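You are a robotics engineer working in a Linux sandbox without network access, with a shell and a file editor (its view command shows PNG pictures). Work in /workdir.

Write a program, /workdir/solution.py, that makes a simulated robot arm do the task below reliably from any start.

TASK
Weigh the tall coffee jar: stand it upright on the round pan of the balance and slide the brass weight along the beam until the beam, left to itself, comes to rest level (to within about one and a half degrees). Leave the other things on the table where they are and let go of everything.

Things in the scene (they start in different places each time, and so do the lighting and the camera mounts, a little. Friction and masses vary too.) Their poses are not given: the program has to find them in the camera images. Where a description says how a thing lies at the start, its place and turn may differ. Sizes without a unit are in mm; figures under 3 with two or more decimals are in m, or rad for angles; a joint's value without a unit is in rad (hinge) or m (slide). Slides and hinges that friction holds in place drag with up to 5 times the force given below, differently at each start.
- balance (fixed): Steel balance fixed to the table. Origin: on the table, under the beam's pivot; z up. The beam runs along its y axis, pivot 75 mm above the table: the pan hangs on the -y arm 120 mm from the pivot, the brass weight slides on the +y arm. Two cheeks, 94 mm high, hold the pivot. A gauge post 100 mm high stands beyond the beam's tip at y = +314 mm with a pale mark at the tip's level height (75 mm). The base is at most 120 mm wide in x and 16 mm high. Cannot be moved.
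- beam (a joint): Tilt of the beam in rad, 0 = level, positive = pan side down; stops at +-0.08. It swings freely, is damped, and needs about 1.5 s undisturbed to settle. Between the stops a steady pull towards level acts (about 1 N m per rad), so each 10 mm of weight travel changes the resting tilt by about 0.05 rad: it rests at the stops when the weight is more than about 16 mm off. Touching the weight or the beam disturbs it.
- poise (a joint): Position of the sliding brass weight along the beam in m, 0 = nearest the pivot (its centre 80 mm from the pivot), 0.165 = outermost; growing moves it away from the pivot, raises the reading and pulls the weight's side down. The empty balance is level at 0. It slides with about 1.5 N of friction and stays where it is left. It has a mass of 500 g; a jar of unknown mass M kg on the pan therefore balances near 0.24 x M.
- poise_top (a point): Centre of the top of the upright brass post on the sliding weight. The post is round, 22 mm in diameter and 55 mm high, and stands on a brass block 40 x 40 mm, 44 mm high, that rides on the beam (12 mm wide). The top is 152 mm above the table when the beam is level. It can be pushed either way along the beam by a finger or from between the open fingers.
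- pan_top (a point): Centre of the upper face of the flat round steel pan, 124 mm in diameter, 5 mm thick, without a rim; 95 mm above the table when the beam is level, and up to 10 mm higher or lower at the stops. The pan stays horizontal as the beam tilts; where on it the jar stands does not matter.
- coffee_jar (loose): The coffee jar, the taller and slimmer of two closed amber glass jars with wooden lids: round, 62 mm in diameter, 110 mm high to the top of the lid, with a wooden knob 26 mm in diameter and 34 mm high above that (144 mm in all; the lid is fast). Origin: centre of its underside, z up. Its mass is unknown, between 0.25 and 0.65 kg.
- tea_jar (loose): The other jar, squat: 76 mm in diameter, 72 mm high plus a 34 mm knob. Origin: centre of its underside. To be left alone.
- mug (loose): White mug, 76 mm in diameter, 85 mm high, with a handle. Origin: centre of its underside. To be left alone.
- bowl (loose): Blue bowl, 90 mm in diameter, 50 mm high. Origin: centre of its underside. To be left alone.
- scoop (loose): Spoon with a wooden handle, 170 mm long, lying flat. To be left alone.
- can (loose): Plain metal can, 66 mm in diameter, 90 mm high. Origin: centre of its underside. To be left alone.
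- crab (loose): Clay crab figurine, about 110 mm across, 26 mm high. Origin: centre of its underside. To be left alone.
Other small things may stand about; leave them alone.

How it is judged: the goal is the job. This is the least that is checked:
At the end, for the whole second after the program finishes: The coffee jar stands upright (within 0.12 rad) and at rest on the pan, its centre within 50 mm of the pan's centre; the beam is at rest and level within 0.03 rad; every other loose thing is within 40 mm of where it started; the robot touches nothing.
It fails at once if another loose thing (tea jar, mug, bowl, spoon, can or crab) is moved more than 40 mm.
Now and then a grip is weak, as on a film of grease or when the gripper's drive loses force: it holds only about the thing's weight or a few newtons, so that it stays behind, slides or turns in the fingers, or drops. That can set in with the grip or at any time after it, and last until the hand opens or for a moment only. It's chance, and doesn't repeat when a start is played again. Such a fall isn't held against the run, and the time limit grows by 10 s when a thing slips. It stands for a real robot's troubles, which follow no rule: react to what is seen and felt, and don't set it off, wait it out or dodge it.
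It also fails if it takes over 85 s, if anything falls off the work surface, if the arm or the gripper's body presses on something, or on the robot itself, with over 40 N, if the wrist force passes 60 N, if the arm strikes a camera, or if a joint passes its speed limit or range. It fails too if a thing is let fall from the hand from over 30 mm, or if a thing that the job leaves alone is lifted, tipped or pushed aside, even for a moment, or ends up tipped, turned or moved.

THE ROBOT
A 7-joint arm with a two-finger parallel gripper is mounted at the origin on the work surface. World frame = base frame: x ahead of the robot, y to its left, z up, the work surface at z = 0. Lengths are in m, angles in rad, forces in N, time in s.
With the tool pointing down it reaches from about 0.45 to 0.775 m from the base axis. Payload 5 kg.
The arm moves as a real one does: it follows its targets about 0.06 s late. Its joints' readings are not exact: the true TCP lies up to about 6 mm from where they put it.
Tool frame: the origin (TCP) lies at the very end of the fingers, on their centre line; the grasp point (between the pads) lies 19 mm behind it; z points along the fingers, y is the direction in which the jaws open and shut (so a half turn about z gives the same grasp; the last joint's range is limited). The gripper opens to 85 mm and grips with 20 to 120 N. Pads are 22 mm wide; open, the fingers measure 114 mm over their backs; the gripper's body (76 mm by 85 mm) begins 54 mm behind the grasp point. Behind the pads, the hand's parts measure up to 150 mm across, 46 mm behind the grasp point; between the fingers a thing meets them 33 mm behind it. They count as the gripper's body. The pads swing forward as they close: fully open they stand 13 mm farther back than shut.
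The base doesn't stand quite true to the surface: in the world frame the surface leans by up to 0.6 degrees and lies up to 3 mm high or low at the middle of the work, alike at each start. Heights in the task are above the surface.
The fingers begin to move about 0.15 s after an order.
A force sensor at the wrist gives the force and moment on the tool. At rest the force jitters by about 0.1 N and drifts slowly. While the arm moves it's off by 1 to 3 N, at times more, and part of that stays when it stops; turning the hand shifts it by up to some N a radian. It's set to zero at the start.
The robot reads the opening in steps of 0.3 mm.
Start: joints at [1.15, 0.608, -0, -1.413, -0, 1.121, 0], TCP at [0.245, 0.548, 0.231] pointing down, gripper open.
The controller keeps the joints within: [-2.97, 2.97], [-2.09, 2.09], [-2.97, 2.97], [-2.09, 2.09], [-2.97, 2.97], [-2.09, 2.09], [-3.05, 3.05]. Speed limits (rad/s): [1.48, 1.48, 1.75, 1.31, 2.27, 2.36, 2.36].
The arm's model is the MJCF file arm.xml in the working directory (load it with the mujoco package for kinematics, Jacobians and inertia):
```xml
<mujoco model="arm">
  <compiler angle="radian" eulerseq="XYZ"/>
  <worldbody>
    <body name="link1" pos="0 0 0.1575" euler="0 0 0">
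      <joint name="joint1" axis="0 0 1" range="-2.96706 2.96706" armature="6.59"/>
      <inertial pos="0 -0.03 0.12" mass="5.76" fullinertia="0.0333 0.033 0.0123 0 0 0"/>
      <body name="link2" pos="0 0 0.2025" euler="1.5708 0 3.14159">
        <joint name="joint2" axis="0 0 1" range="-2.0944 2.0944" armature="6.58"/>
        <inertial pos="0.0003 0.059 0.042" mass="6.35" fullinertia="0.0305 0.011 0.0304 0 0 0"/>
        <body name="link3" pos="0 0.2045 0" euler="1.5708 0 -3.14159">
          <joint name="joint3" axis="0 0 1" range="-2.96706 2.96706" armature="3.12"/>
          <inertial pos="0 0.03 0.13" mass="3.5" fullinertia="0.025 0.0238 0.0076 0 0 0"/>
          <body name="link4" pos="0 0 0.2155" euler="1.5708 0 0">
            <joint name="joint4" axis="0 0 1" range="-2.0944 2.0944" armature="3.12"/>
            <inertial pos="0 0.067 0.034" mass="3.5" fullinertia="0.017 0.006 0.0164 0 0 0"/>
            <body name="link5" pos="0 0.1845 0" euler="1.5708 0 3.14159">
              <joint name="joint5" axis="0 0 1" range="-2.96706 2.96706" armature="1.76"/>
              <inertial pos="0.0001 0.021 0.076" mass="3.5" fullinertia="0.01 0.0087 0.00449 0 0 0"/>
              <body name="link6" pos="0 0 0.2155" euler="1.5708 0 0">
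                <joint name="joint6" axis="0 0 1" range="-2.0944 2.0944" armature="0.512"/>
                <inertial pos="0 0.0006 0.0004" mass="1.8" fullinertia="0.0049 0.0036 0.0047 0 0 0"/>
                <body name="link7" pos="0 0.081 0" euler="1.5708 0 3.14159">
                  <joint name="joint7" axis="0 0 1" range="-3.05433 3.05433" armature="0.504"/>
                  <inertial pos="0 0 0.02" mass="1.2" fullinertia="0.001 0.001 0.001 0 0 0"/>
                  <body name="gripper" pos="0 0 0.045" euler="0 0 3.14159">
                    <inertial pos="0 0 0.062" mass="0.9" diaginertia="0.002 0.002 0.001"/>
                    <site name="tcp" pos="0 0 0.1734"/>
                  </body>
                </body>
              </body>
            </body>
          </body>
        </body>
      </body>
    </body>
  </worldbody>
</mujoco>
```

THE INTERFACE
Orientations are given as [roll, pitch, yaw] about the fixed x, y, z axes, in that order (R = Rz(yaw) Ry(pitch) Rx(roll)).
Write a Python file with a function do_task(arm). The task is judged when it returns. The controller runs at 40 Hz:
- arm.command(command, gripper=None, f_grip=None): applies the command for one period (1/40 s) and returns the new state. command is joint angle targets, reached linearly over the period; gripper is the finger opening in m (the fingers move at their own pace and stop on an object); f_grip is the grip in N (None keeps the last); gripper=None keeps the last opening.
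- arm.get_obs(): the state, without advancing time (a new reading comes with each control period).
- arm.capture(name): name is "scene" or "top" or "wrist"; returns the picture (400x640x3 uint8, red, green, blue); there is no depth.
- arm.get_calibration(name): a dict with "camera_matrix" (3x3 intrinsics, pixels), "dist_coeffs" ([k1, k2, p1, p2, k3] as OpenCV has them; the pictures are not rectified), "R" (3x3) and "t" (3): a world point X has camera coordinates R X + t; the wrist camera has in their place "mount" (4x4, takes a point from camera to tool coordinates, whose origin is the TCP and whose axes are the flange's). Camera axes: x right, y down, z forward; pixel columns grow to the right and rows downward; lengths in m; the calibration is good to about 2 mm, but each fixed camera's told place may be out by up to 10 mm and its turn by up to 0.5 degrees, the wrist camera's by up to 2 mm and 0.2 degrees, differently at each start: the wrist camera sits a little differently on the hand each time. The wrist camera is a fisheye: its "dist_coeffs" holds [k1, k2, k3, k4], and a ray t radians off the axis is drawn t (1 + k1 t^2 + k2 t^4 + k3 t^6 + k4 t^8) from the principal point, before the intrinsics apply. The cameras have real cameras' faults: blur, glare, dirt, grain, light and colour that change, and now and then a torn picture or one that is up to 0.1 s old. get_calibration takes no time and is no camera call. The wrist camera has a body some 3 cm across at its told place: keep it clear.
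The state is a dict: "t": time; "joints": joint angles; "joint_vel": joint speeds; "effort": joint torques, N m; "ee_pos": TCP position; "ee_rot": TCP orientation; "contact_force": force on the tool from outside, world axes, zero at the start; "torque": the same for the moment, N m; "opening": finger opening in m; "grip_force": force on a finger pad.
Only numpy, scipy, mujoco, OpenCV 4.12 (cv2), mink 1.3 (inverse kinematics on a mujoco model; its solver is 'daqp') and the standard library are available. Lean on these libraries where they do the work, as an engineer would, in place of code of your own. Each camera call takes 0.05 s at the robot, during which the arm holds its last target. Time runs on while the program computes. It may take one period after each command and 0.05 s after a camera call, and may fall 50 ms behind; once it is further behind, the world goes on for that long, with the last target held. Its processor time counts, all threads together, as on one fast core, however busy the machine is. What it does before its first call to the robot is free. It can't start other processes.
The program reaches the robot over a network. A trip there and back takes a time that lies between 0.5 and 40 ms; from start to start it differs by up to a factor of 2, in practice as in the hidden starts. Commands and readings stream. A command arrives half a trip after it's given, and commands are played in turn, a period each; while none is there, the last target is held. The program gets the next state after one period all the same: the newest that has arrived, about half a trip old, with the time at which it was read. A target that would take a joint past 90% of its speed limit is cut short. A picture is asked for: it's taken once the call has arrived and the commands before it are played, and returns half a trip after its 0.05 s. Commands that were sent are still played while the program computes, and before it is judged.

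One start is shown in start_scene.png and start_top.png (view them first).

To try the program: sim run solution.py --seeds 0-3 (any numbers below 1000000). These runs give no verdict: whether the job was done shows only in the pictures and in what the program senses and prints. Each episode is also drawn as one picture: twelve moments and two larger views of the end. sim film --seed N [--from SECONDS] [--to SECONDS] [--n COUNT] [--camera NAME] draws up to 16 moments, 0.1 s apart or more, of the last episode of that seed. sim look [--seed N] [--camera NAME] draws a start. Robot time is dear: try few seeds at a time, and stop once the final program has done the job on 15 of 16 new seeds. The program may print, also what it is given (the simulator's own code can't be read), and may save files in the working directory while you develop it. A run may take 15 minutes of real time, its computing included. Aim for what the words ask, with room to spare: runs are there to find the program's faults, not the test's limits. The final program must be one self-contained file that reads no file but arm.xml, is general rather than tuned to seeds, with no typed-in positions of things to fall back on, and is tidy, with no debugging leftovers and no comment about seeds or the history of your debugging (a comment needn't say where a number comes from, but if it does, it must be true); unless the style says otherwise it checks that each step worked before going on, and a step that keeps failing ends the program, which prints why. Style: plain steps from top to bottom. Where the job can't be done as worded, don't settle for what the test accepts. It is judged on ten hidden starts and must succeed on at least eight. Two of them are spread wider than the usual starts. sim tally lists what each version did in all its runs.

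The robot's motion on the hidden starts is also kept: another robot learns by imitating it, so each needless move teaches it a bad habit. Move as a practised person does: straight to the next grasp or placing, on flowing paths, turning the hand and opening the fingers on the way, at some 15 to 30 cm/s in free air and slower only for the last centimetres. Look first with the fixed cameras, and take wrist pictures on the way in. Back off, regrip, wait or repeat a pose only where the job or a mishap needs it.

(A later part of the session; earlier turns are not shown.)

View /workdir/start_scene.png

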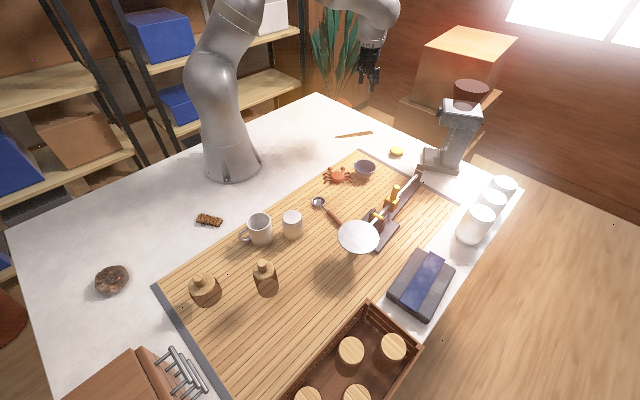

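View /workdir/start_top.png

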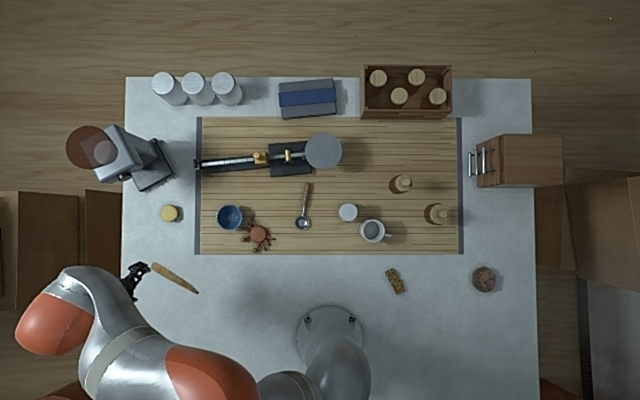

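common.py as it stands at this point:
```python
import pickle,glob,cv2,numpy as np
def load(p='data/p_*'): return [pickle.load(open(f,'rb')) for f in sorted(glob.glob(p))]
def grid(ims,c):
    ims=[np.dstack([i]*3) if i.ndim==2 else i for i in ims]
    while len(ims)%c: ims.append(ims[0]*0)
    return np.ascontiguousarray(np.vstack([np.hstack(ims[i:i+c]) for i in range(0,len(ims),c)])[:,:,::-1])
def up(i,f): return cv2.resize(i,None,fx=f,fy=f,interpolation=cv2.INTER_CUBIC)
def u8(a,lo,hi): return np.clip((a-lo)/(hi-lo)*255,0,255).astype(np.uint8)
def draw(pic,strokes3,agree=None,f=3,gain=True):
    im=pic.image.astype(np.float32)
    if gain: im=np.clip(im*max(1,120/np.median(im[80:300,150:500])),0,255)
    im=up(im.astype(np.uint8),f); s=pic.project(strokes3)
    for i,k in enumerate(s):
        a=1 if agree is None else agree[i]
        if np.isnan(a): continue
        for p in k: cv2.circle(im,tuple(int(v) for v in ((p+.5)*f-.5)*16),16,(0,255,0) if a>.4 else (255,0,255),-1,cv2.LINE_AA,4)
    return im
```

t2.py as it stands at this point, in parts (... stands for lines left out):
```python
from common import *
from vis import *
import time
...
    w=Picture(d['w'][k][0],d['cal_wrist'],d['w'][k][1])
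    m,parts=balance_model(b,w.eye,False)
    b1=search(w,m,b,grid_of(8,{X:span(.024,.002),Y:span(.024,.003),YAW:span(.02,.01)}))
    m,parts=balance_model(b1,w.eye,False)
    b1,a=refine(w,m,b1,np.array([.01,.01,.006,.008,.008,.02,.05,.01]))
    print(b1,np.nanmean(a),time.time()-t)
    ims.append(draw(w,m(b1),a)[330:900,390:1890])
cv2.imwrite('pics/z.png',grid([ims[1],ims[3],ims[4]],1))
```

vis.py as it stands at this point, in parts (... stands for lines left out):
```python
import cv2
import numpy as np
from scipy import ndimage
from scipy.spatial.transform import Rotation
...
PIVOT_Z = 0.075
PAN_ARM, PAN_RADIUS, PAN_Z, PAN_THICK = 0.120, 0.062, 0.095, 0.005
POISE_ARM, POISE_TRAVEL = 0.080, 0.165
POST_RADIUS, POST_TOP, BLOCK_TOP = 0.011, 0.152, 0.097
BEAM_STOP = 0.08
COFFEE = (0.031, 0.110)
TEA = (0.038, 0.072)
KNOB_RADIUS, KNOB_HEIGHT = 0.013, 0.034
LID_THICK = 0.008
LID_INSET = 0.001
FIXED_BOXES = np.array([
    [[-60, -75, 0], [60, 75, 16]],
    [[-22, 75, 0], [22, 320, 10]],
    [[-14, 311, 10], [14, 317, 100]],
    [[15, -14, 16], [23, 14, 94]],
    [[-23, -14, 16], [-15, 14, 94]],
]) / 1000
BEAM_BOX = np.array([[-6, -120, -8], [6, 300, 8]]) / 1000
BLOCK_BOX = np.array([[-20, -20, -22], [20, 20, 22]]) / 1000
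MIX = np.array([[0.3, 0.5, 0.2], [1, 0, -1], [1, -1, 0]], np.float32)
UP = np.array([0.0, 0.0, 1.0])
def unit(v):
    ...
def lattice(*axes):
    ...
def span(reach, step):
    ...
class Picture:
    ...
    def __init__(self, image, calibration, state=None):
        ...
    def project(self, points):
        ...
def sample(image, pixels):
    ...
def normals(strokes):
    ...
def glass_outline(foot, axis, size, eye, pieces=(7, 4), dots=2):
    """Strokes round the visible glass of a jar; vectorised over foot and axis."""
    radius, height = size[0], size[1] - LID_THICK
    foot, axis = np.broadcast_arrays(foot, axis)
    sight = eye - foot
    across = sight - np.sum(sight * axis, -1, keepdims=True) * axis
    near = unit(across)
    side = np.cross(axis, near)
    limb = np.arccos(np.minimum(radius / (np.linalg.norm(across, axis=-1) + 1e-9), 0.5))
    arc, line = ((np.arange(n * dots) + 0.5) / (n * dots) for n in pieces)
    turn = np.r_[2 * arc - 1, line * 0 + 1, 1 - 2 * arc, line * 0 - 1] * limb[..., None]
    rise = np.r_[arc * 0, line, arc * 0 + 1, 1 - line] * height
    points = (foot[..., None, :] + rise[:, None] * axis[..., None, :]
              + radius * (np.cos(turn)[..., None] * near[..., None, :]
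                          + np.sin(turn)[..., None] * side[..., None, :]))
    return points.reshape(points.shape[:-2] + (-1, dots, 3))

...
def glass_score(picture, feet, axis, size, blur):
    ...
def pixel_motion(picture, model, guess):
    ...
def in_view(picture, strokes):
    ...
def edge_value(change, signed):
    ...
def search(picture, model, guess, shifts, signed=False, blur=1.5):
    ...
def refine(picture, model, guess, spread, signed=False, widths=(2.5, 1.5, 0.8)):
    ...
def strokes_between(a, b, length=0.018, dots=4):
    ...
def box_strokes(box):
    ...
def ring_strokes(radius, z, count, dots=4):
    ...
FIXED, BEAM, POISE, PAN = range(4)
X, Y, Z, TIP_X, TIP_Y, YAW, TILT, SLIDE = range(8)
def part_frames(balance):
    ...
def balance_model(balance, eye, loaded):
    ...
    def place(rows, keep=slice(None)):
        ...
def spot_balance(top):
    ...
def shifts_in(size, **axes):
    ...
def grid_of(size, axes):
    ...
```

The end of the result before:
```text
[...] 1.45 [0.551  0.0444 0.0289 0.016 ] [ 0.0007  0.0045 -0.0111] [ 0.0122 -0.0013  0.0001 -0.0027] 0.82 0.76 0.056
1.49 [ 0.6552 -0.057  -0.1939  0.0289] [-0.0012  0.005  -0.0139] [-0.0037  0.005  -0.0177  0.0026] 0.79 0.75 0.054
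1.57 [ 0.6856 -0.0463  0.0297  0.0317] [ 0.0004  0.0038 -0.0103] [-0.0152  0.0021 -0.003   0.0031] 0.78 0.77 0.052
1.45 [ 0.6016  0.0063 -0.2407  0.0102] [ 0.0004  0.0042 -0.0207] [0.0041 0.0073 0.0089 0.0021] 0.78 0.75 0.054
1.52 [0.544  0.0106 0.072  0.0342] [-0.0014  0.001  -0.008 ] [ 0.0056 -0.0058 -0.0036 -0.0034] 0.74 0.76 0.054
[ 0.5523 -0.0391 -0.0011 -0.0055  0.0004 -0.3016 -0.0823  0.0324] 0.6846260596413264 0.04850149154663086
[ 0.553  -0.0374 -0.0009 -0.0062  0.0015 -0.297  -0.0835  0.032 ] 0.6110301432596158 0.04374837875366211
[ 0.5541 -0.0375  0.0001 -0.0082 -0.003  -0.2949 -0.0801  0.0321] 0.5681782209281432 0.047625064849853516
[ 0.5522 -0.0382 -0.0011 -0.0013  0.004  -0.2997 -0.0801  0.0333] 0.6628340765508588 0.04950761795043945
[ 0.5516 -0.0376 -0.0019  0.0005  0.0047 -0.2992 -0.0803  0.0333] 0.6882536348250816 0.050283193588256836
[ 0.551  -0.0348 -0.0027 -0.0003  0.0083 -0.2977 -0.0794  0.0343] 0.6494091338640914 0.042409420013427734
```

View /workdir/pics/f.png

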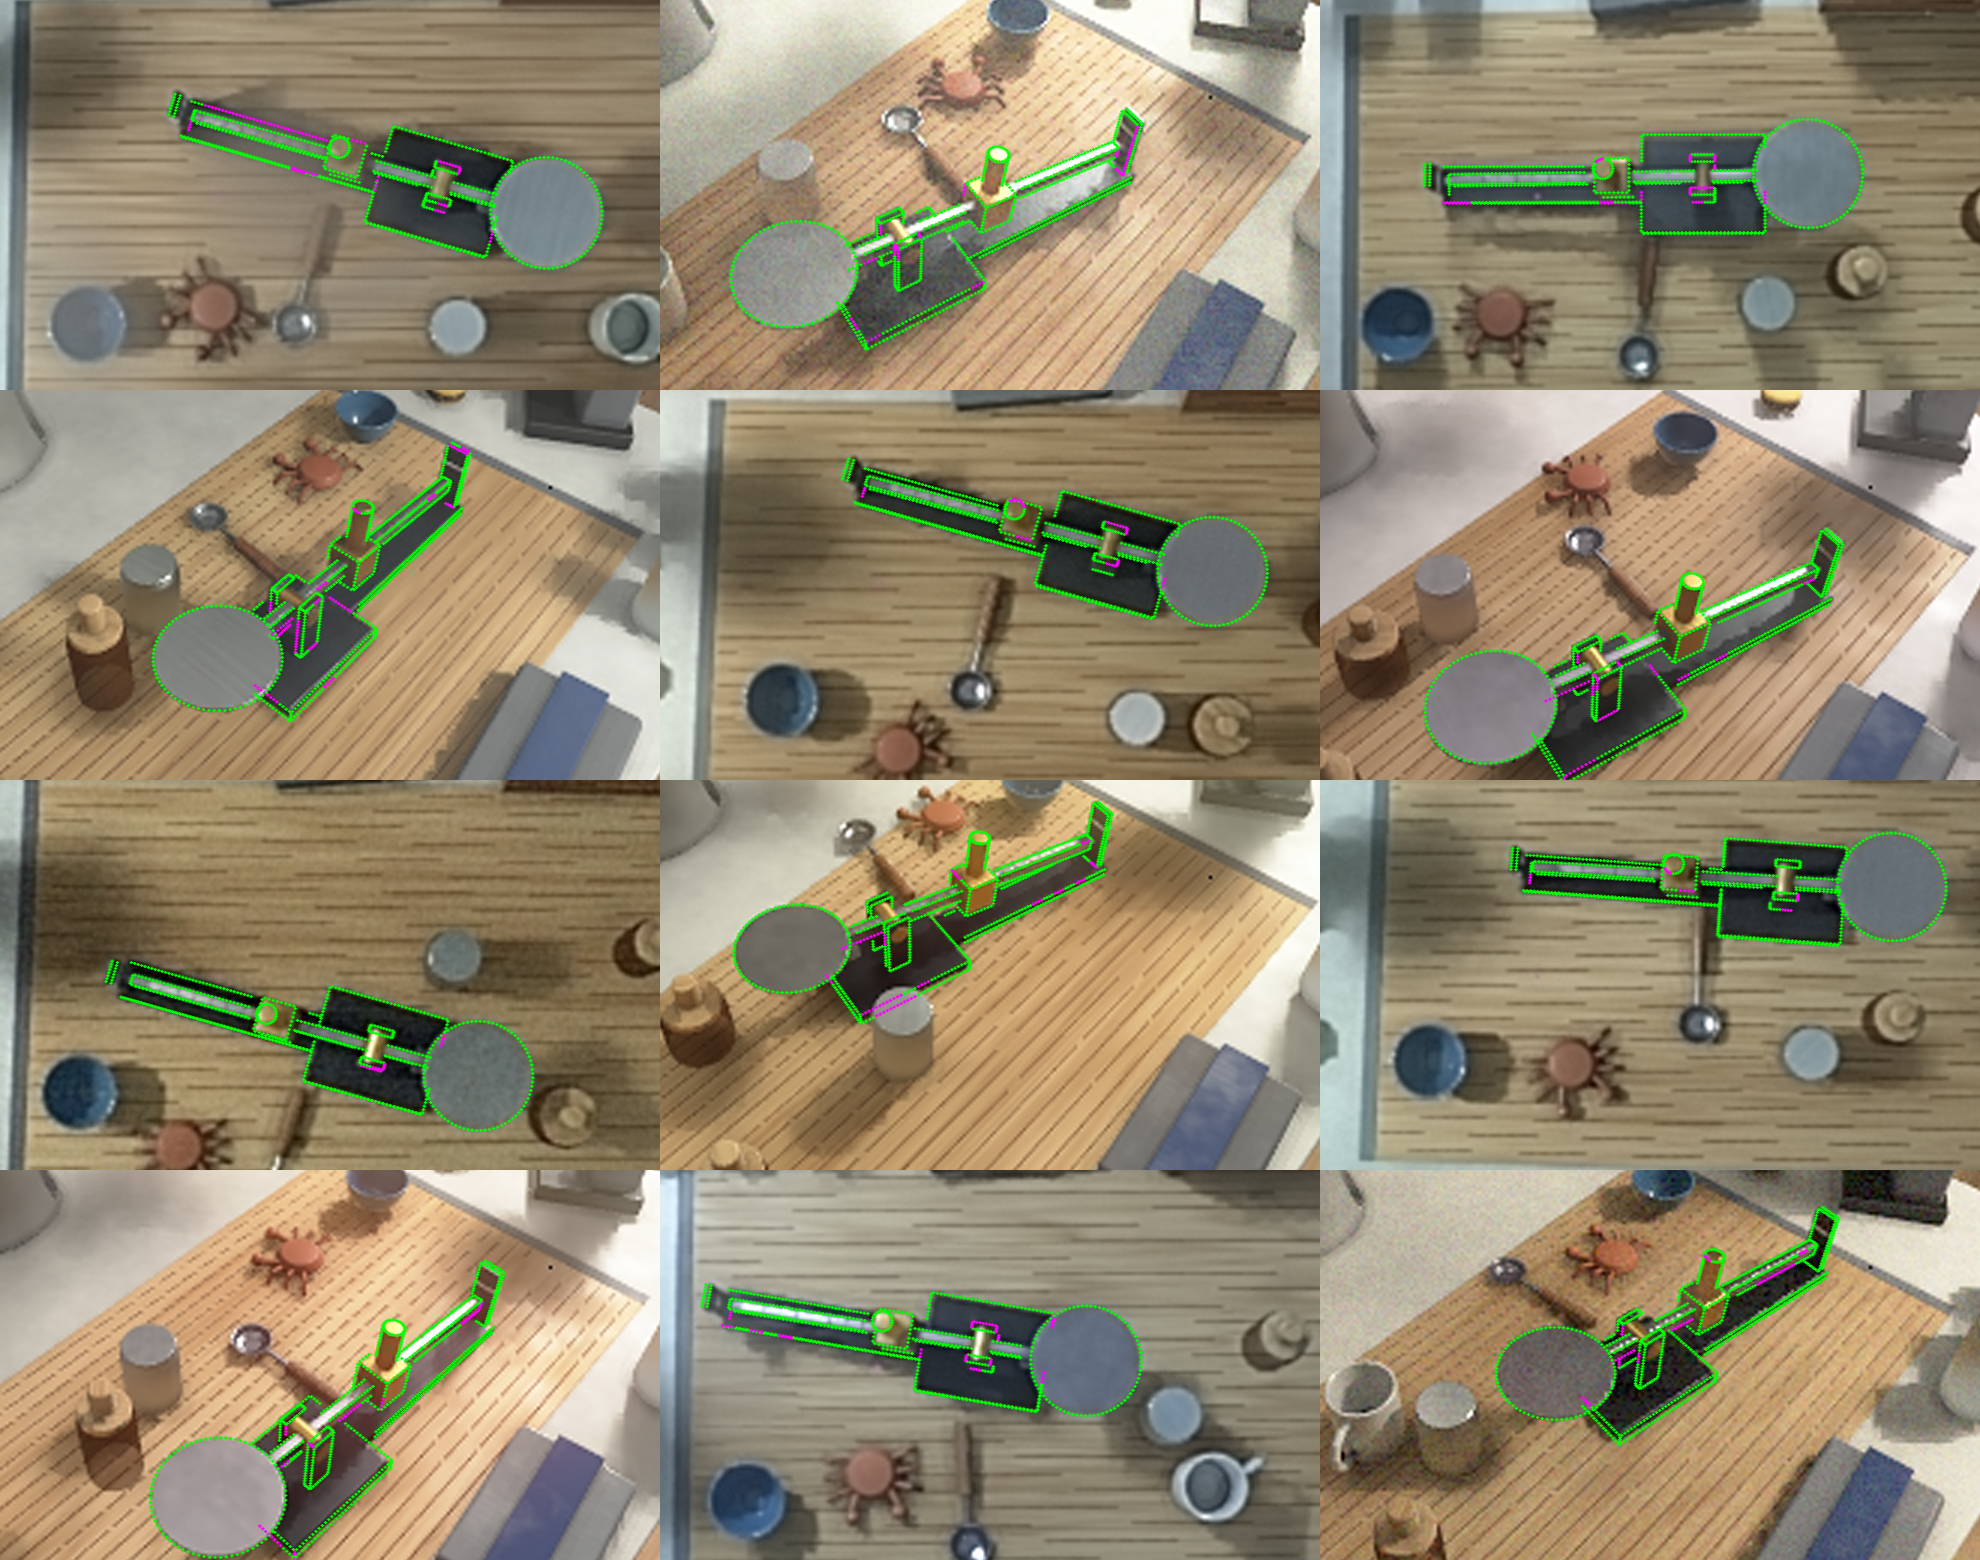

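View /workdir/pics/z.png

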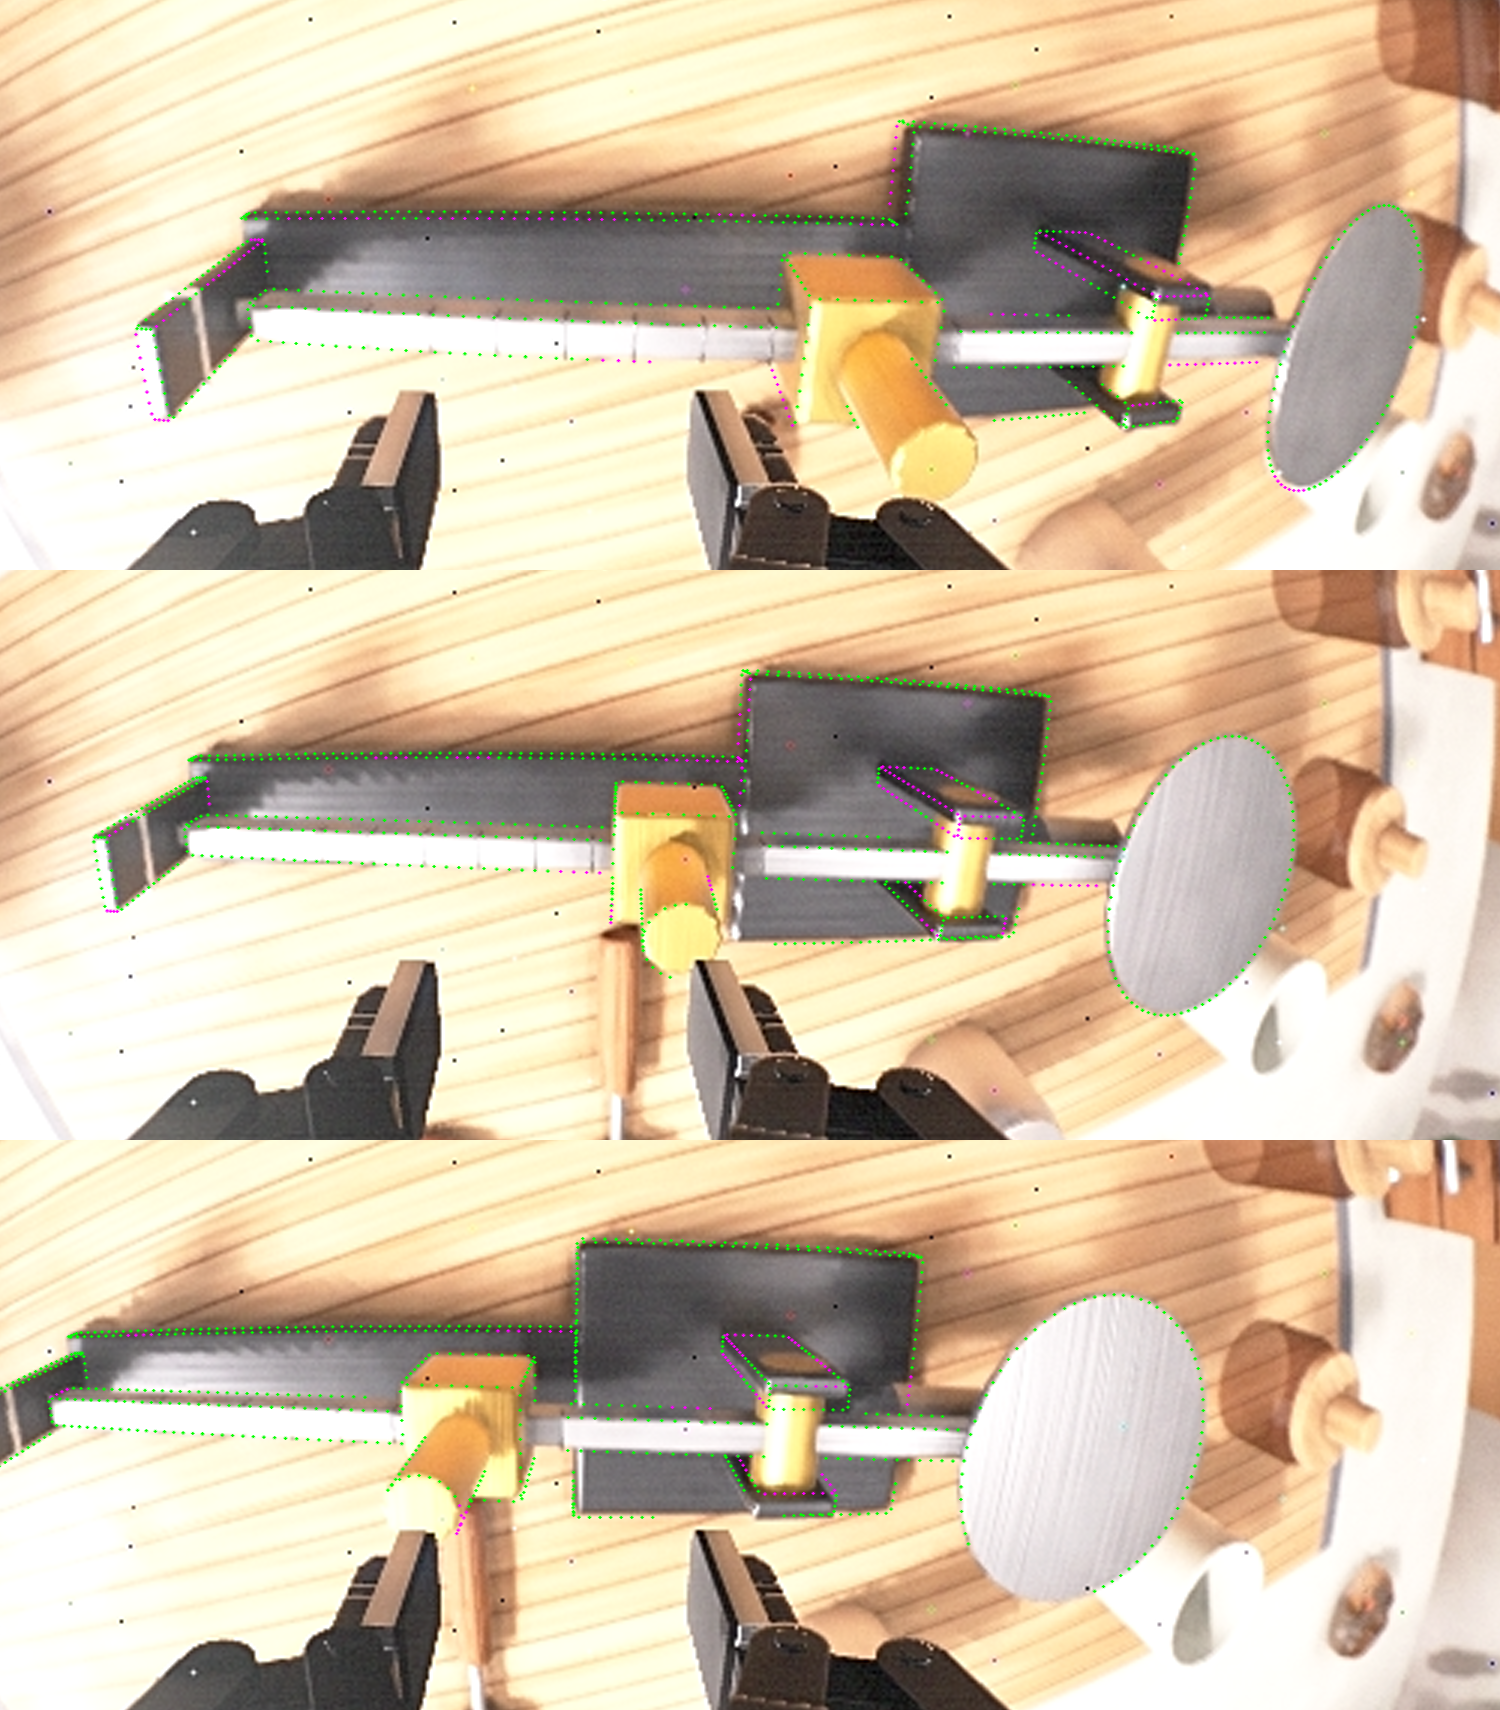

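```bash
cd /workdir; cat >> vis.py <<'E'


def jar_axis(jar):
    return Rotation.from_rotvec(jar[..., 3:5] @ np.eye(2, 3)).apply(UP)


def jar_model(size, eye):
    """Outline of the glass (signed strokes), far rim of the lid and top of the knob."""
    rim = ring_strokes(size[0] - LID_INSET, size[1], 16, 3)
    rings = np.concatenate([rim[4:12], ring_strokes(KNOB_RADIUS, size[1] + KNOB_HEIGHT, 8, 3)])

    def place(rows):
        foot, axis = rows[..., :3], jar_axis(rows)
        side = unit(np.cross(axis, eye - foot))
        frame = np.stack([np.cross(side, axis), side, axis], -2)
        wood = rings @ frame[..., None, :, :] + foot[..., None, None, :]
        return np.concatenate([glass_outline(foot, axis, size, eye, (10, 3), 3), wood], -3)

    return place, np.arange(26 + len(rings)) < 26
E
cat > t3.py <<'E'
from common import *
import vis
from vis import *
import time
np.set_printoptions(precision=4,suppress=True,linewidth=150)
def views(d):
    top=Picture(d['top'][0],d['cal_top']); sc=Picture(d['scene'][0],d['cal_scene'])
    b,s=spot_balance(top)
    m,parts=balance_model(b,top.eye,False)
    b1=search(top,m,b,grid_of(8,{X:span(.009,.003),Y:span(.009,.003),YAW:span(.03,.01)}),blur=1)
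    b1=search(top,m,b1,grid_of(8,{SLIDE:span(.04,.003)}),blur=1)
    m,parts=balance_model(b1,top.eye,False)
    sp=np.array([.01,.01,1e-4,1e-4,1e-4,.03,1e-3,.01])
    b1,a=refine(top,m,b1,sp,widths=(1.2,.7))
    m2,_=balance_model(b1,sc.eye,False)
    b2=search(sc,m2,b1,grid_of(8,{X:span(.036,.003),Y:span(.036,.003)}),blur=1)
    b2,a2=refine(sc,m2,b2,sp,widths=(1.2,.7))
    top.eye+=(b2-b1)[:3]/2; sc.eye-=(b2-b1)[:3]/2
    return top,sc
def cands(top,sc):
    xs=np.arange(.25,.8,.007); ys=span(.55,.007)
    G=lattice(xs,ys,[0.]); r=np.hypot(G[:,0],G[:,1]); ok=(r>.38)&(r<.79)
    S=0
    for p in(top,sc):
        s=np.full(len(G),-1.); s[ok]=glass_score(p,G[ok],UP,COFFEE,1.2)
        S=S+ndimage.maximum_filter(s.reshape(len(xs),-1),3)
    S=ndimage.uniform_filter(S,3)
    pk=np.flatnonzero(S==ndimage.maximum_filter(S,9)); pk=pk[np.argsort(-S.flat[pk])[:8]]
    out=[]
    loc=lattice(span(.02,.002),span(.02,.002),[0.])
    for i in pk:
        row=[]
        for sz in (COFFEE,TEA):
            s=[glass_score(p,G[i]+loc,UP,sz,.6).reshape(21,21) for p in (top,sc)]
            t=ndimage.maximum_filter(s[0],5)+ndimage.maximum_filter(s[1],5)
            j=ndimage.uniform_filter(t,5).argmax()
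            row+=[t.max(),s[0].max(),s[1].max()]
        out.append([*(G[i]+loc[j])[:2],S.flat[i],*row])
    return np.array(out)
if __name__=='__main__':
  for d in load():
    top,sc=views(d); t=time.time(); c=cands(top,sc); print(time.time()-t); print(c[:4].round(2))
  ims=[]
  for d,ks in zip(load('data/q_*'),((5,6,7),(6,7))):
    c=cands(*views(d))[:2]
    for k in ks:
      w=Picture(d['w'][k][0],d['cal_wrist'],d['w'][k][1])
      for j in c:
        res=[]
        for sz in (COFFEE,TEA):
          m,sg=jar_model(sz,w.eye)
          g=np.array([j[0],j[1],0,0,0])
          try:
            x=search(w,m,g,grid_of(5,{X:span(.03,.002),Y:span(.03,.002)}),sg)
            x,a=refine(w,m,x,np.array([.01,.01,.006,.005,.005]),sg)
          except Exception as e: continue
          res.append((np.nanmean(a),x,m,a)); print(k,j[:2],sz,x,np.nanmean(a).round(2),np.nanmean(a[sg]).round(2),np.isfinite(a).sum())
        if res:
          _,x,m,a=max(res,key=lambda r:r[0]); u=w.project(x[:3]+[0,0,.07]).astype(int)*4
          ims.append(cv2.getRectSubPix(draw(w,m(x),a,4),(480,480),(float(u[0]),float(u[1]))))
  cv2.imwrite('pics/z.png',grid(ims,4))
E
python t3.py 2>/dev/null
```

View /workdir/pics/z.png

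```text
0.22891020774841309
[[ 0.62 -0.37  1.43  1.53  0.77  0.76  0.63  0.37  0.36]
 [ 0.46  0.57  1.01  1.02  0.64  0.39  0.83  0.44  0.38]
 [ 0.42  0.25  0.73  0.78  0.49  0.36  0.72  0.38  0.37]
 [ 0.46 -0.36  0.7   0.69  0.41  0.3   1.34  0.61  0.73]]
0.21464300155639648
[[ 0.46 -0.15  1.32  1.42  0.56  0.87  0.72  0.43  0.37]
 [ 0.53 -0.31  0.92  0.85  0.51  0.34  1.31  0.61  0.7 ]
 [ 0.42  0.3   0.86  0.86  0.46  0.44  0.74  0.34  0.57]
 [ 0.4   0.35  0.78  0.75  0.4   0.35  0.56  0.31  0.32]]
0.21262550354003906
[[ 0.52 -0.3   1.36  1.49  0.7   0.79  0.81  0.49  0.34]
 [ 0.44  0.57  1.06  1.02  0.62  0.41  0.86  0.38  0.48]
 [ 0.36  0.24  1.04  1.03  0.51  0.52  0.85  0.41  0.54]
 [ 0.39 -0.15  0.86  0.88  0.5   0.38  1.34  0.54  0.8 ]]
0.21078276634216309
[[ 0.6  -0.29  1.47  1.59  0.74  0.85  0.7   0.44  0.35]
 [ 0.34  0.29  1.12  1.13  0.57  0.64  0.92  0.35  0.57]
 [ 0.45  0.57  1.06  1.07  0.69  0.39  0.87  0.43  0.45]
 [ 0.39 -0.18  0.93  0.87  0.58  0.59  1.36  0.56  0.81]]
0.21117734909057617
[[ 0.49 -0.18  1.36  1.44  0.59  0.85  0.66  0.48  0.32]
 [ 0.44  0.56  1.02  1.01  0.61  0.39  0.8   0.38  0.43]
 [ 0.66  0.1   1.    0.95  0.45  0.5   0.71  0.4   0.33]
 [ 0.42  0.23  0.93  0.92  0.51  0.54  0.92  0.36  0.56]]
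0.21078848838806152
[[ 0.57 -0.25  1.38  1.47  0.67  0.8   0.68  0.39  0.35]
 [ 0.42  0.25  0.89  0.88  0.44  0.59  0.89  0.34  0.56]
 [ 0.45  0.57  0.85  0.8   0.41  0.39  0.8   0.29  0.51]
 [ 0.42 -0.36  0.79  0.75  0.44  0.31  1.44  0.62  0.82]]
0.2111034393310547
[[ 0.57 -0.28  1.33  1.47  0.7   0.76  0.7   0.48  0.35]
 [ 0.37  0.31  1.03  1.01  0.57  0.44  0.82  0.47  0.48]
 [ 0.39  0.24  1.02  0.94  0.43  0.52  0.48  0.29  0.41]
 [ 0.44  0.57  1.01  0.86  0.49  0.38  0.92  0.47  0.45]]
0.21035122871398926
[[ 0.65 -0.24  1.41  1.54  0.71  0.83  0.56  0.44  0.33]
 [ 0.46  0.56  1.    1.    0.65  0.35  0.73  0.41  0.32]
 [ 0.42  0.24  0.98  0.98  0.58  0.6   0.92  0.44  0.57]
 [ 0.37 -0.21  0.89  0.82  0.51  0.34  1.39  0.57  0.82]]
0.20631837844848633
[[ 0.4  -0.13  1.14  1.29  0.57  0.72  0.63  0.41  0.29]
 [ 0.45  0.57  1.07  1.03  0.63  0.42  0.91  0.43  0.49]
 [ 0.38  0.26  0.93  0.9   0.54  0.41  0.73  0.42  0.42]
 [ 0.61 -0.3   0.83  0.74  0.52  0.45  1.34  0.64  0.7 ]]
0.2161417007446289
[[ 0.55 -0.43  1.52  1.6   0.78  0.82  0.71  0.4   0.34]
 [ 0.37  0.26  0.93  0.92  0.53  0.53  0.81  0.34  0.63]
 [ 0.45  0.57  0.9   0.84  0.55  0.36  0.88  0.44  0.44]
 [ 0.56 -0.31  0.73  0.73  0.47  0.5   1.4   0.62  0.79]]
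0.21100139617919922
[[ 0.55 -0.4   1.52  1.59  0.78  0.81  0.68  0.35  0.35]
 [ 0.45  0.57  1.1   1.08  0.68  0.41  0.93  0.46  0.47]
 [ 0.4   0.23  1.04  1.05  0.53  0.52  0.77  0.39  0.58]
 [ 0.47 -0.46  0.81  0.67  0.42  0.32  0.57  0.33  0.24]]
0.20914816856384277
[[ 0.46 -0.26  1.36  1.46  0.6   0.86  0.69  0.44  0.33]
 [ 0.33  0.28  0.89  0.82  0.29  0.53  0.84  0.22  0.66]
 [ 0.43  0.56  0.84  0.73  0.33  0.41  0.81  0.3   0.52]
 [ 0.47 -0.37  0.8   0.68  0.42  0.47  1.42  0.6   0.82]]
5 [ 0.616 -0.367] (0.031, 0.11) [ 0.6104 -0.362  -0.0081  0.0041  0.0054] 0.64 0.72 42
5 [ 0.616 -0.367] (0.038, 0.072) [ 0.6103 -0.3968 -0.0051 -0.0002  0.0001] 0.44 0.48 42
5 [0.455 0.573] (0.031, 0.11) [ 0.4403  0.567  -0.001  -0.0001  0.0002] 0.39 0.33 28
5 [0.455 0.573] (0.038, 0.072) [ 0.4526  0.5736  0.0037 -0.      0.    ] 0.27 0.24 30
6 [ 0.616 -0.367] (0.031, 0.11) [ 0.61   -0.3575  0.0006  0.0039  0.0007] 0.58 0.75 42
6 [ 0.616 -0.367] (0.038, 0.072) [ 0.6135 -0.3902 -0.0081 -0.0007  0.001 ] 0.49 0.5 42
6 [0.455 0.573] (0.031, 0.11) [ 0.441   0.5679 -0.0012  0.      0.0002] 0.4 0.4 15
6 [0.455 0.573] (0.038, 0.072) [ 0.4539  0.5605 -0.0065 -0.0001  0.    ] 0.24 0.06 26
7 [ 0.616 -0.367] (0.031, 0.11) [ 0.6125 -0.3584 -0.0009  0.0029  0.0054] 0.45 0.48 40
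7 [ 0.616 -0.367] (0.038, 0.072) [ 0.6098 -0.3635 -0.006   0.0007 -0.0007] 0.46 0.59 36
7 [0.455 0.573] (0.031, 0.11) [ 0.4383  0.5725 -0.0006 -0.      0.0003] 0.44 0.5 25
7 [0.455 0.573] (0.038, 0.072) [ 0.4323  0.5518 -0.007  -0.0003  0.0001] 0.34 0.09 28
6 [ 0.462 -0.145] (0.031, 0.11) [ 0.4511 -0.1375  0.0011 -0.0007 -0.0005] 0.8 0.8 19
6 [ 0.462 -0.145] (0.038, 0.072) [ 0.4259 -0.1253 -0.0007 -0.0007 -0.    ] 0.59 0.59 17
6 [ 0.529 -0.306] (0.031, 0.11) [ 0.5293 -0.3029 -0.0106  0.0001 -0.0006] 0.53 0.47 42
6 [ 0.529 -0.306] (0.038, 0.072) [ 0.5181 -0.3168 -0.0112  0.0014 -0.0003] 0.59 0.62 42
7 [ 0.462 -0.145] (0.031, 0.11) [ 0.4506 -0.1327 -0.     -0.      0.    ] 0.89 0.89 1
7 [ 0.462 -0.145] (0.038, 0.072) [ 0.4446 -0.1367 -0.     -0.      0.    ] 0.9 0.9 1
7 [ 0.529 -0.306] (0.031, 0.11) [ 0.5341 -0.3158  0.0059 -0.0006 -0.0005] 0.51 0.59 42
7 [ 0.529 -0.306] (0.038, 0.072) [ 0.5207 -0.3126  0.007  -0.0016 -0.0055] 0.63 0.76 42
```

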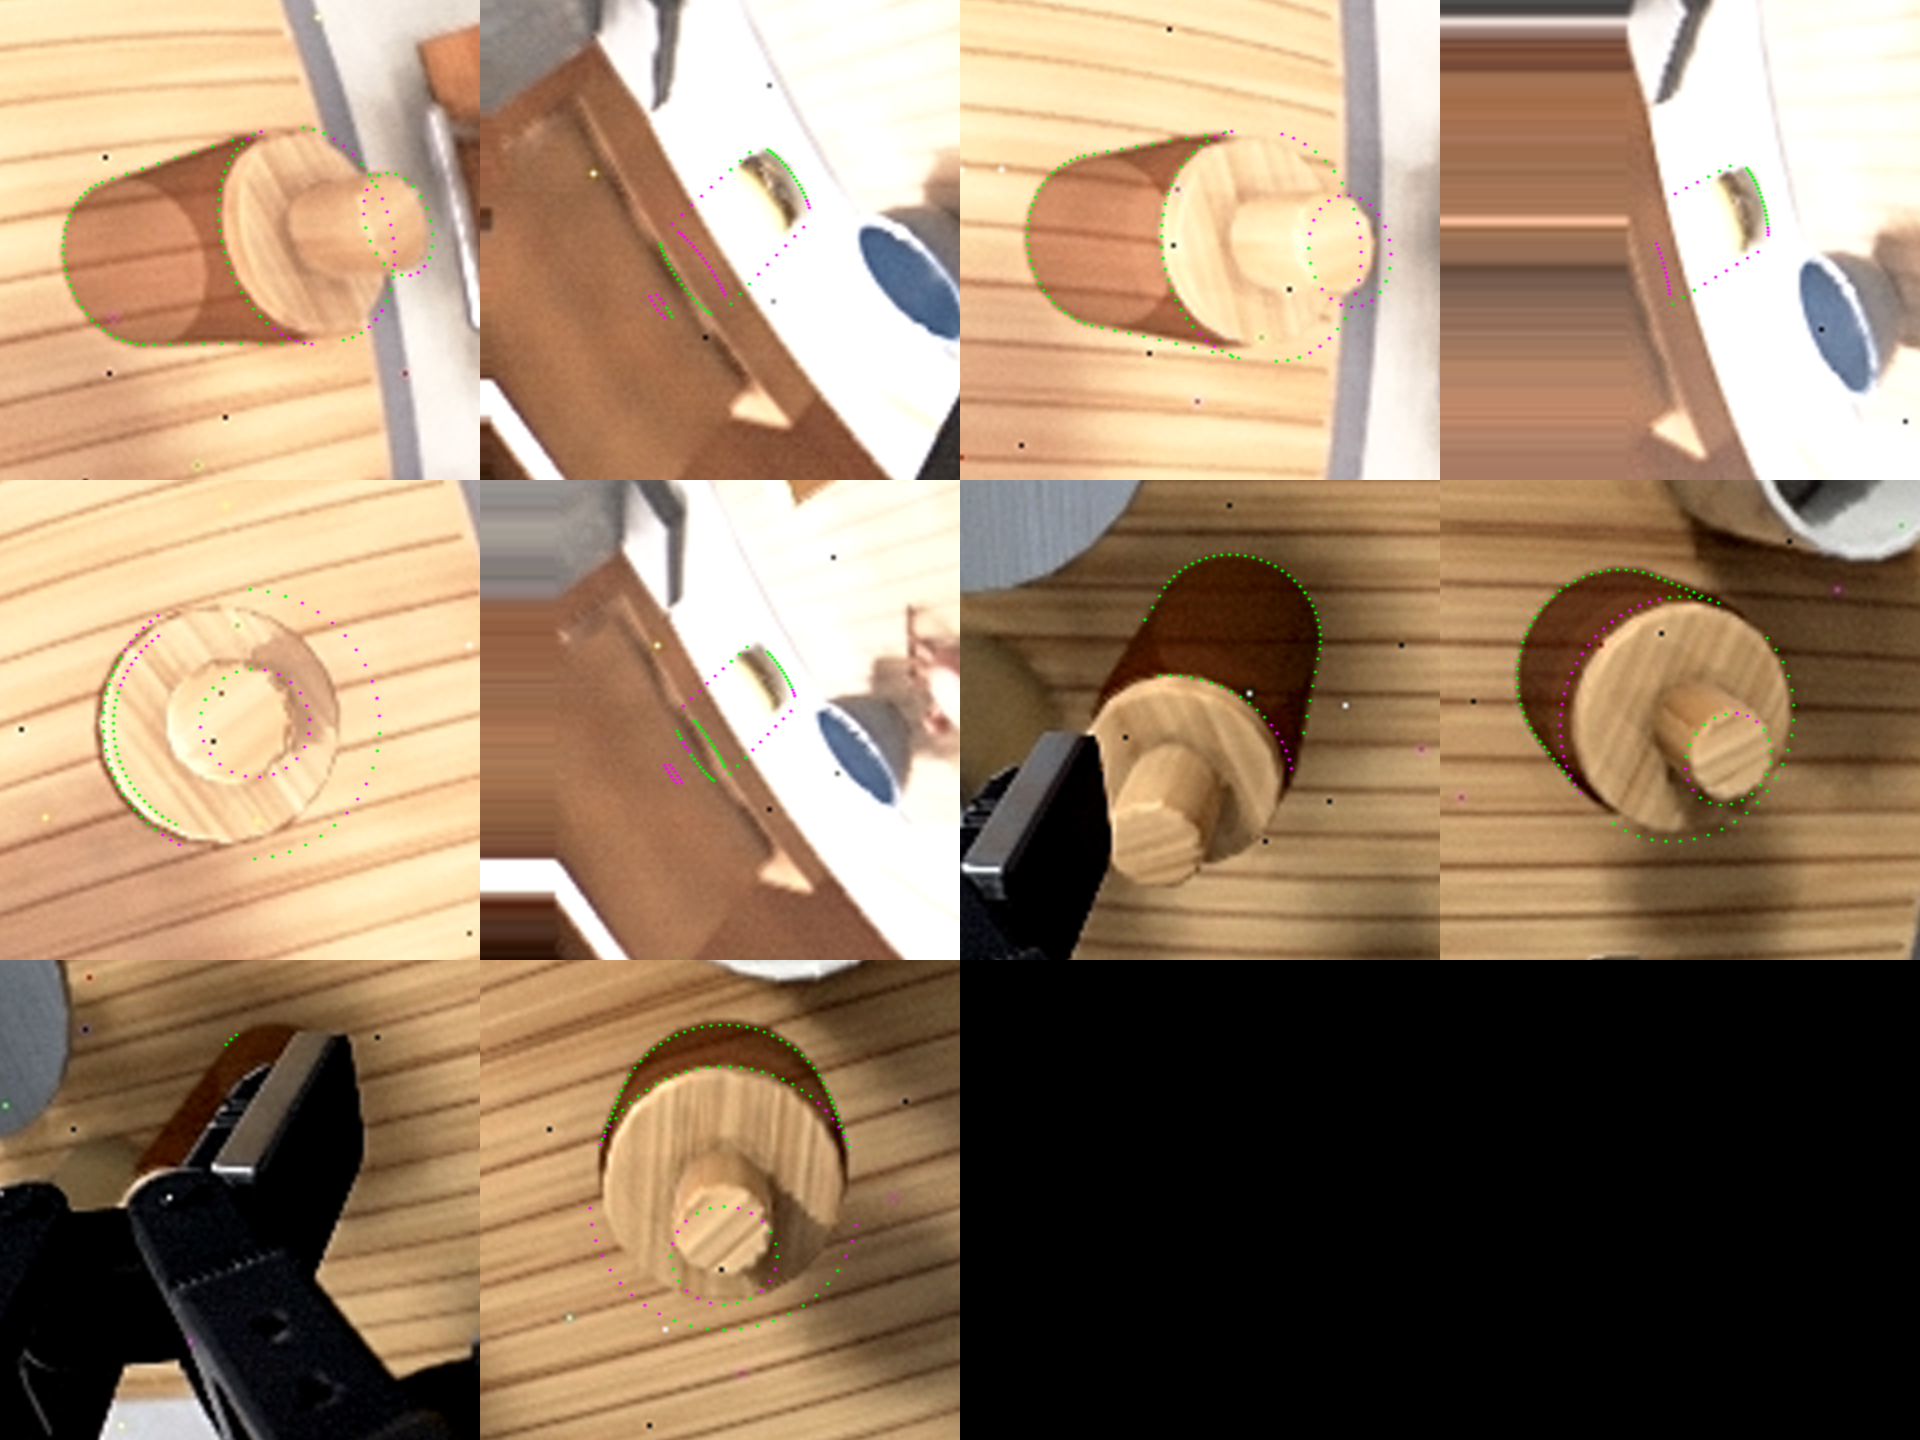

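```bash
cd /workdir; python - <<'E'
s=open('vis.py').read()
s=s.replace("""    rise = np.r_[arc * 0, line, arc * 0 + 1, 1 - line] * height
""","""    rise = np.r_[arc * 0, line, arc * 0 + 1, 1 - line] * height
    radius = radius - LID_INSET * (rise == height)[:, None]
""")
open('vis.py','w').write(s)
E
cat > t4.py <<'E'
from t3 import *
Q=load('data/q_*')
cases=[(0,5,COFFEE,[.61,-.358]),(0,6,COFFEE,[.61,-.358]),(1,6,COFFEE,[.451,-.1375]),(0,5,TEA,[.452,-.355]),(0,6,TEA,[.452,-.355]),(0,7,TEA,[.452,-.355]),(1,6,TEA,[.52,-.315]),(1,7,TEA,[.52,-.315])]
W=[Picture(Q[a]['w'][k][0],Q[a]['cal_wrist'],Q[a]['w'][k][1]) for a,k,_,_ in cases]
def run(show=False):
    tot=[];ims=[];zs=[]
    for w,(a,k,sz,j) in zip(W,cases):
        m,sg=jar_model(sz,w.eye); g=np.array([*j,0,0,0])
        x=search(w,m,g,grid_of(5,{X:span(.02,.002),Y:span(.02,.002)}),sg)
        x,ag=refine(w,m,x,np.array([.01,.01,.006,.005,.005]),sg); tot.append(np.nanmean(ag)); zs.append(x[2])
        if show:
          print(x);u=w.project(x[:3]+[0,0,.07]).astype(int)*4
          ims.append(cv2.getRectSubPix(draw(w,m(x),ag,4),(480,480),(float(u[0]),float(u[1]))))
    if show: cv2.imwrite('pics/z.png',grid(ims,4))
    return np.mean(tot),np.array(zs)
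best=[]
for ins in (.001,.002,.003,.004):
  for th in (.004,.006,.008,.010,.012,.014):
    vis.LID_INSET=ins; vis.LID_THICK=th; r=run(); print(ins,th,r[0].round(3),r[1]); best.append((r[0],ins,th))
_,vis.LID_INSET,vis.LID_THICK=max(best); run(True)
E
python t4.py
```

View /workdir/pics/z.png

```text
0.001 0.004 0.72 [-0.009  -0.0023 -0.0061 -0.0067 -0.0078  0.0034 -0.0132 -0.0171]
0.001 0.006 0.706 [-0.0089 -0.0021 -0.0035 -0.0067 -0.0062  0.0051 -0.0122 -0.0176]
0.001 0.008 0.681 [-0.0094 -0.0031 -0.0007 -0.0021  0.0019  0.0052 -0.0131 -0.0176]
0.001 0.01 0.643 [-0.0073  0.0004  0.0014  0.0057  0.0031  0.0052 -0.0092 -0.0015]
0.001 0.012 0.622 [-0.0014  0.0053  0.0039  0.0079  0.004   0.0064 -0.0108  0.0067]
0.001 0.014 0.609 [ 0.0076  0.0052  0.0062  0.0078  0.0052  0.0077 -0.0101  0.0065]
0.002 0.004 0.76 [-0.0083 -0.0092 -0.0046 -0.0069 -0.0076 -0.0023 -0.0126 -0.0139]
0.002 0.006 0.751 [-0.0088 -0.0031 -0.0062 -0.0069 -0.007   0.0021 -0.0131 -0.014 ]
0.002 0.008 0.743 [-0.0088 -0.0025 -0.0036 -0.0071 -0.0066  0.0046 -0.0138 -0.0145]
0.002 0.01 0.716 [-0.0083 -0.0025 -0.0012 -0.0065  0.001   0.0055 -0.0142 -0.015 ]
0.002 0.012 0.678 [-0.0067 -0.0018  0.0011  0.0073  0.0034  0.0014 -0.0143 -0.015 ]
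0.002 0.014 0.653 [-0.0042  0.0059  0.0039  0.0082  0.0045  0.0079 -0.0138 -0.0152]
0.003 0.004 0.771 [-0.0066 -0.0079 -0.0028 -0.0058 -0.0064 -0.0024 -0.0098 -0.0099]
0.003 0.006 0.779 [-0.0074 -0.0083 -0.0002 -0.0063 -0.0066 -0.002  -0.0103 -0.0099]
0.003 0.008 0.771 [-0.0074 -0.0085 -0.0066 -0.0061 -0.006   0.002  -0.0109 -0.0109]
0.003 0.01 0.756 [-0.008  -0.0037 -0.0039 -0.006  -0.0055  0.0047 -0.0111 -0.0108]
0.003 0.012 0.734 [-0.0075 -0.0029 -0.0011 -0.0057 -0.0002  0.0063 -0.012  -0.0111]
0.003 0.014 0.692 [-0.0025 -0.0023  0.0011  0.0046  0.0026  0.0049 -0.0123 -0.0109]
0.004 0.004 0.745 [-0.0059 -0.0064 -0.0052 -0.0043 -0.0049 -0.0026 -0.0069 -0.0057]
0.004 0.006 0.762 [-0.0057 -0.0068 -0.0017 -0.0047 -0.0049 -0.0017 -0.0075 -0.0059]
0.004 0.008 0.774 [-0.0061 -0.0071  0.     -0.0047 -0.0053 -0.0013 -0.0079 -0.0058]
0.004 0.01 0.772 [-0.0062 -0.0079 -0.0062 -0.0046 -0.0047 -0.0008 -0.0083 -0.0061]
0.004 0.012 0.756 [-0.0068 -0.004  -0.0038 -0.0047 -0.0027  0.0052 -0.0085 -0.0062]
0.004 0.014 0.737 [-0.0055 -0.0026 -0.0012 -0.0043 -0.0006  0.0056 -0.0086 -0.0068]
[ 0.6104 -0.3601 -0.0074 -0.0033  0.0062]
[ 0.6104 -0.3593 -0.0083 -0.0023  0.005 ]
[ 0.4508 -0.1373 -0.0002 -0.0016  0.0004]
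[ 0.4572 -0.3653 -0.0063 -0.0013  0.0006]
[ 0.4571 -0.3639 -0.0066 -0.0024  0.0004]
[ 0.4584 -0.3597 -0.002  -0.0017 -0.0004]
[ 0.5192 -0.3167 -0.0103  0.0018  0.0037]
[ 0.5198 -0.312  -0.0099 -0.0012  0.0025]
```

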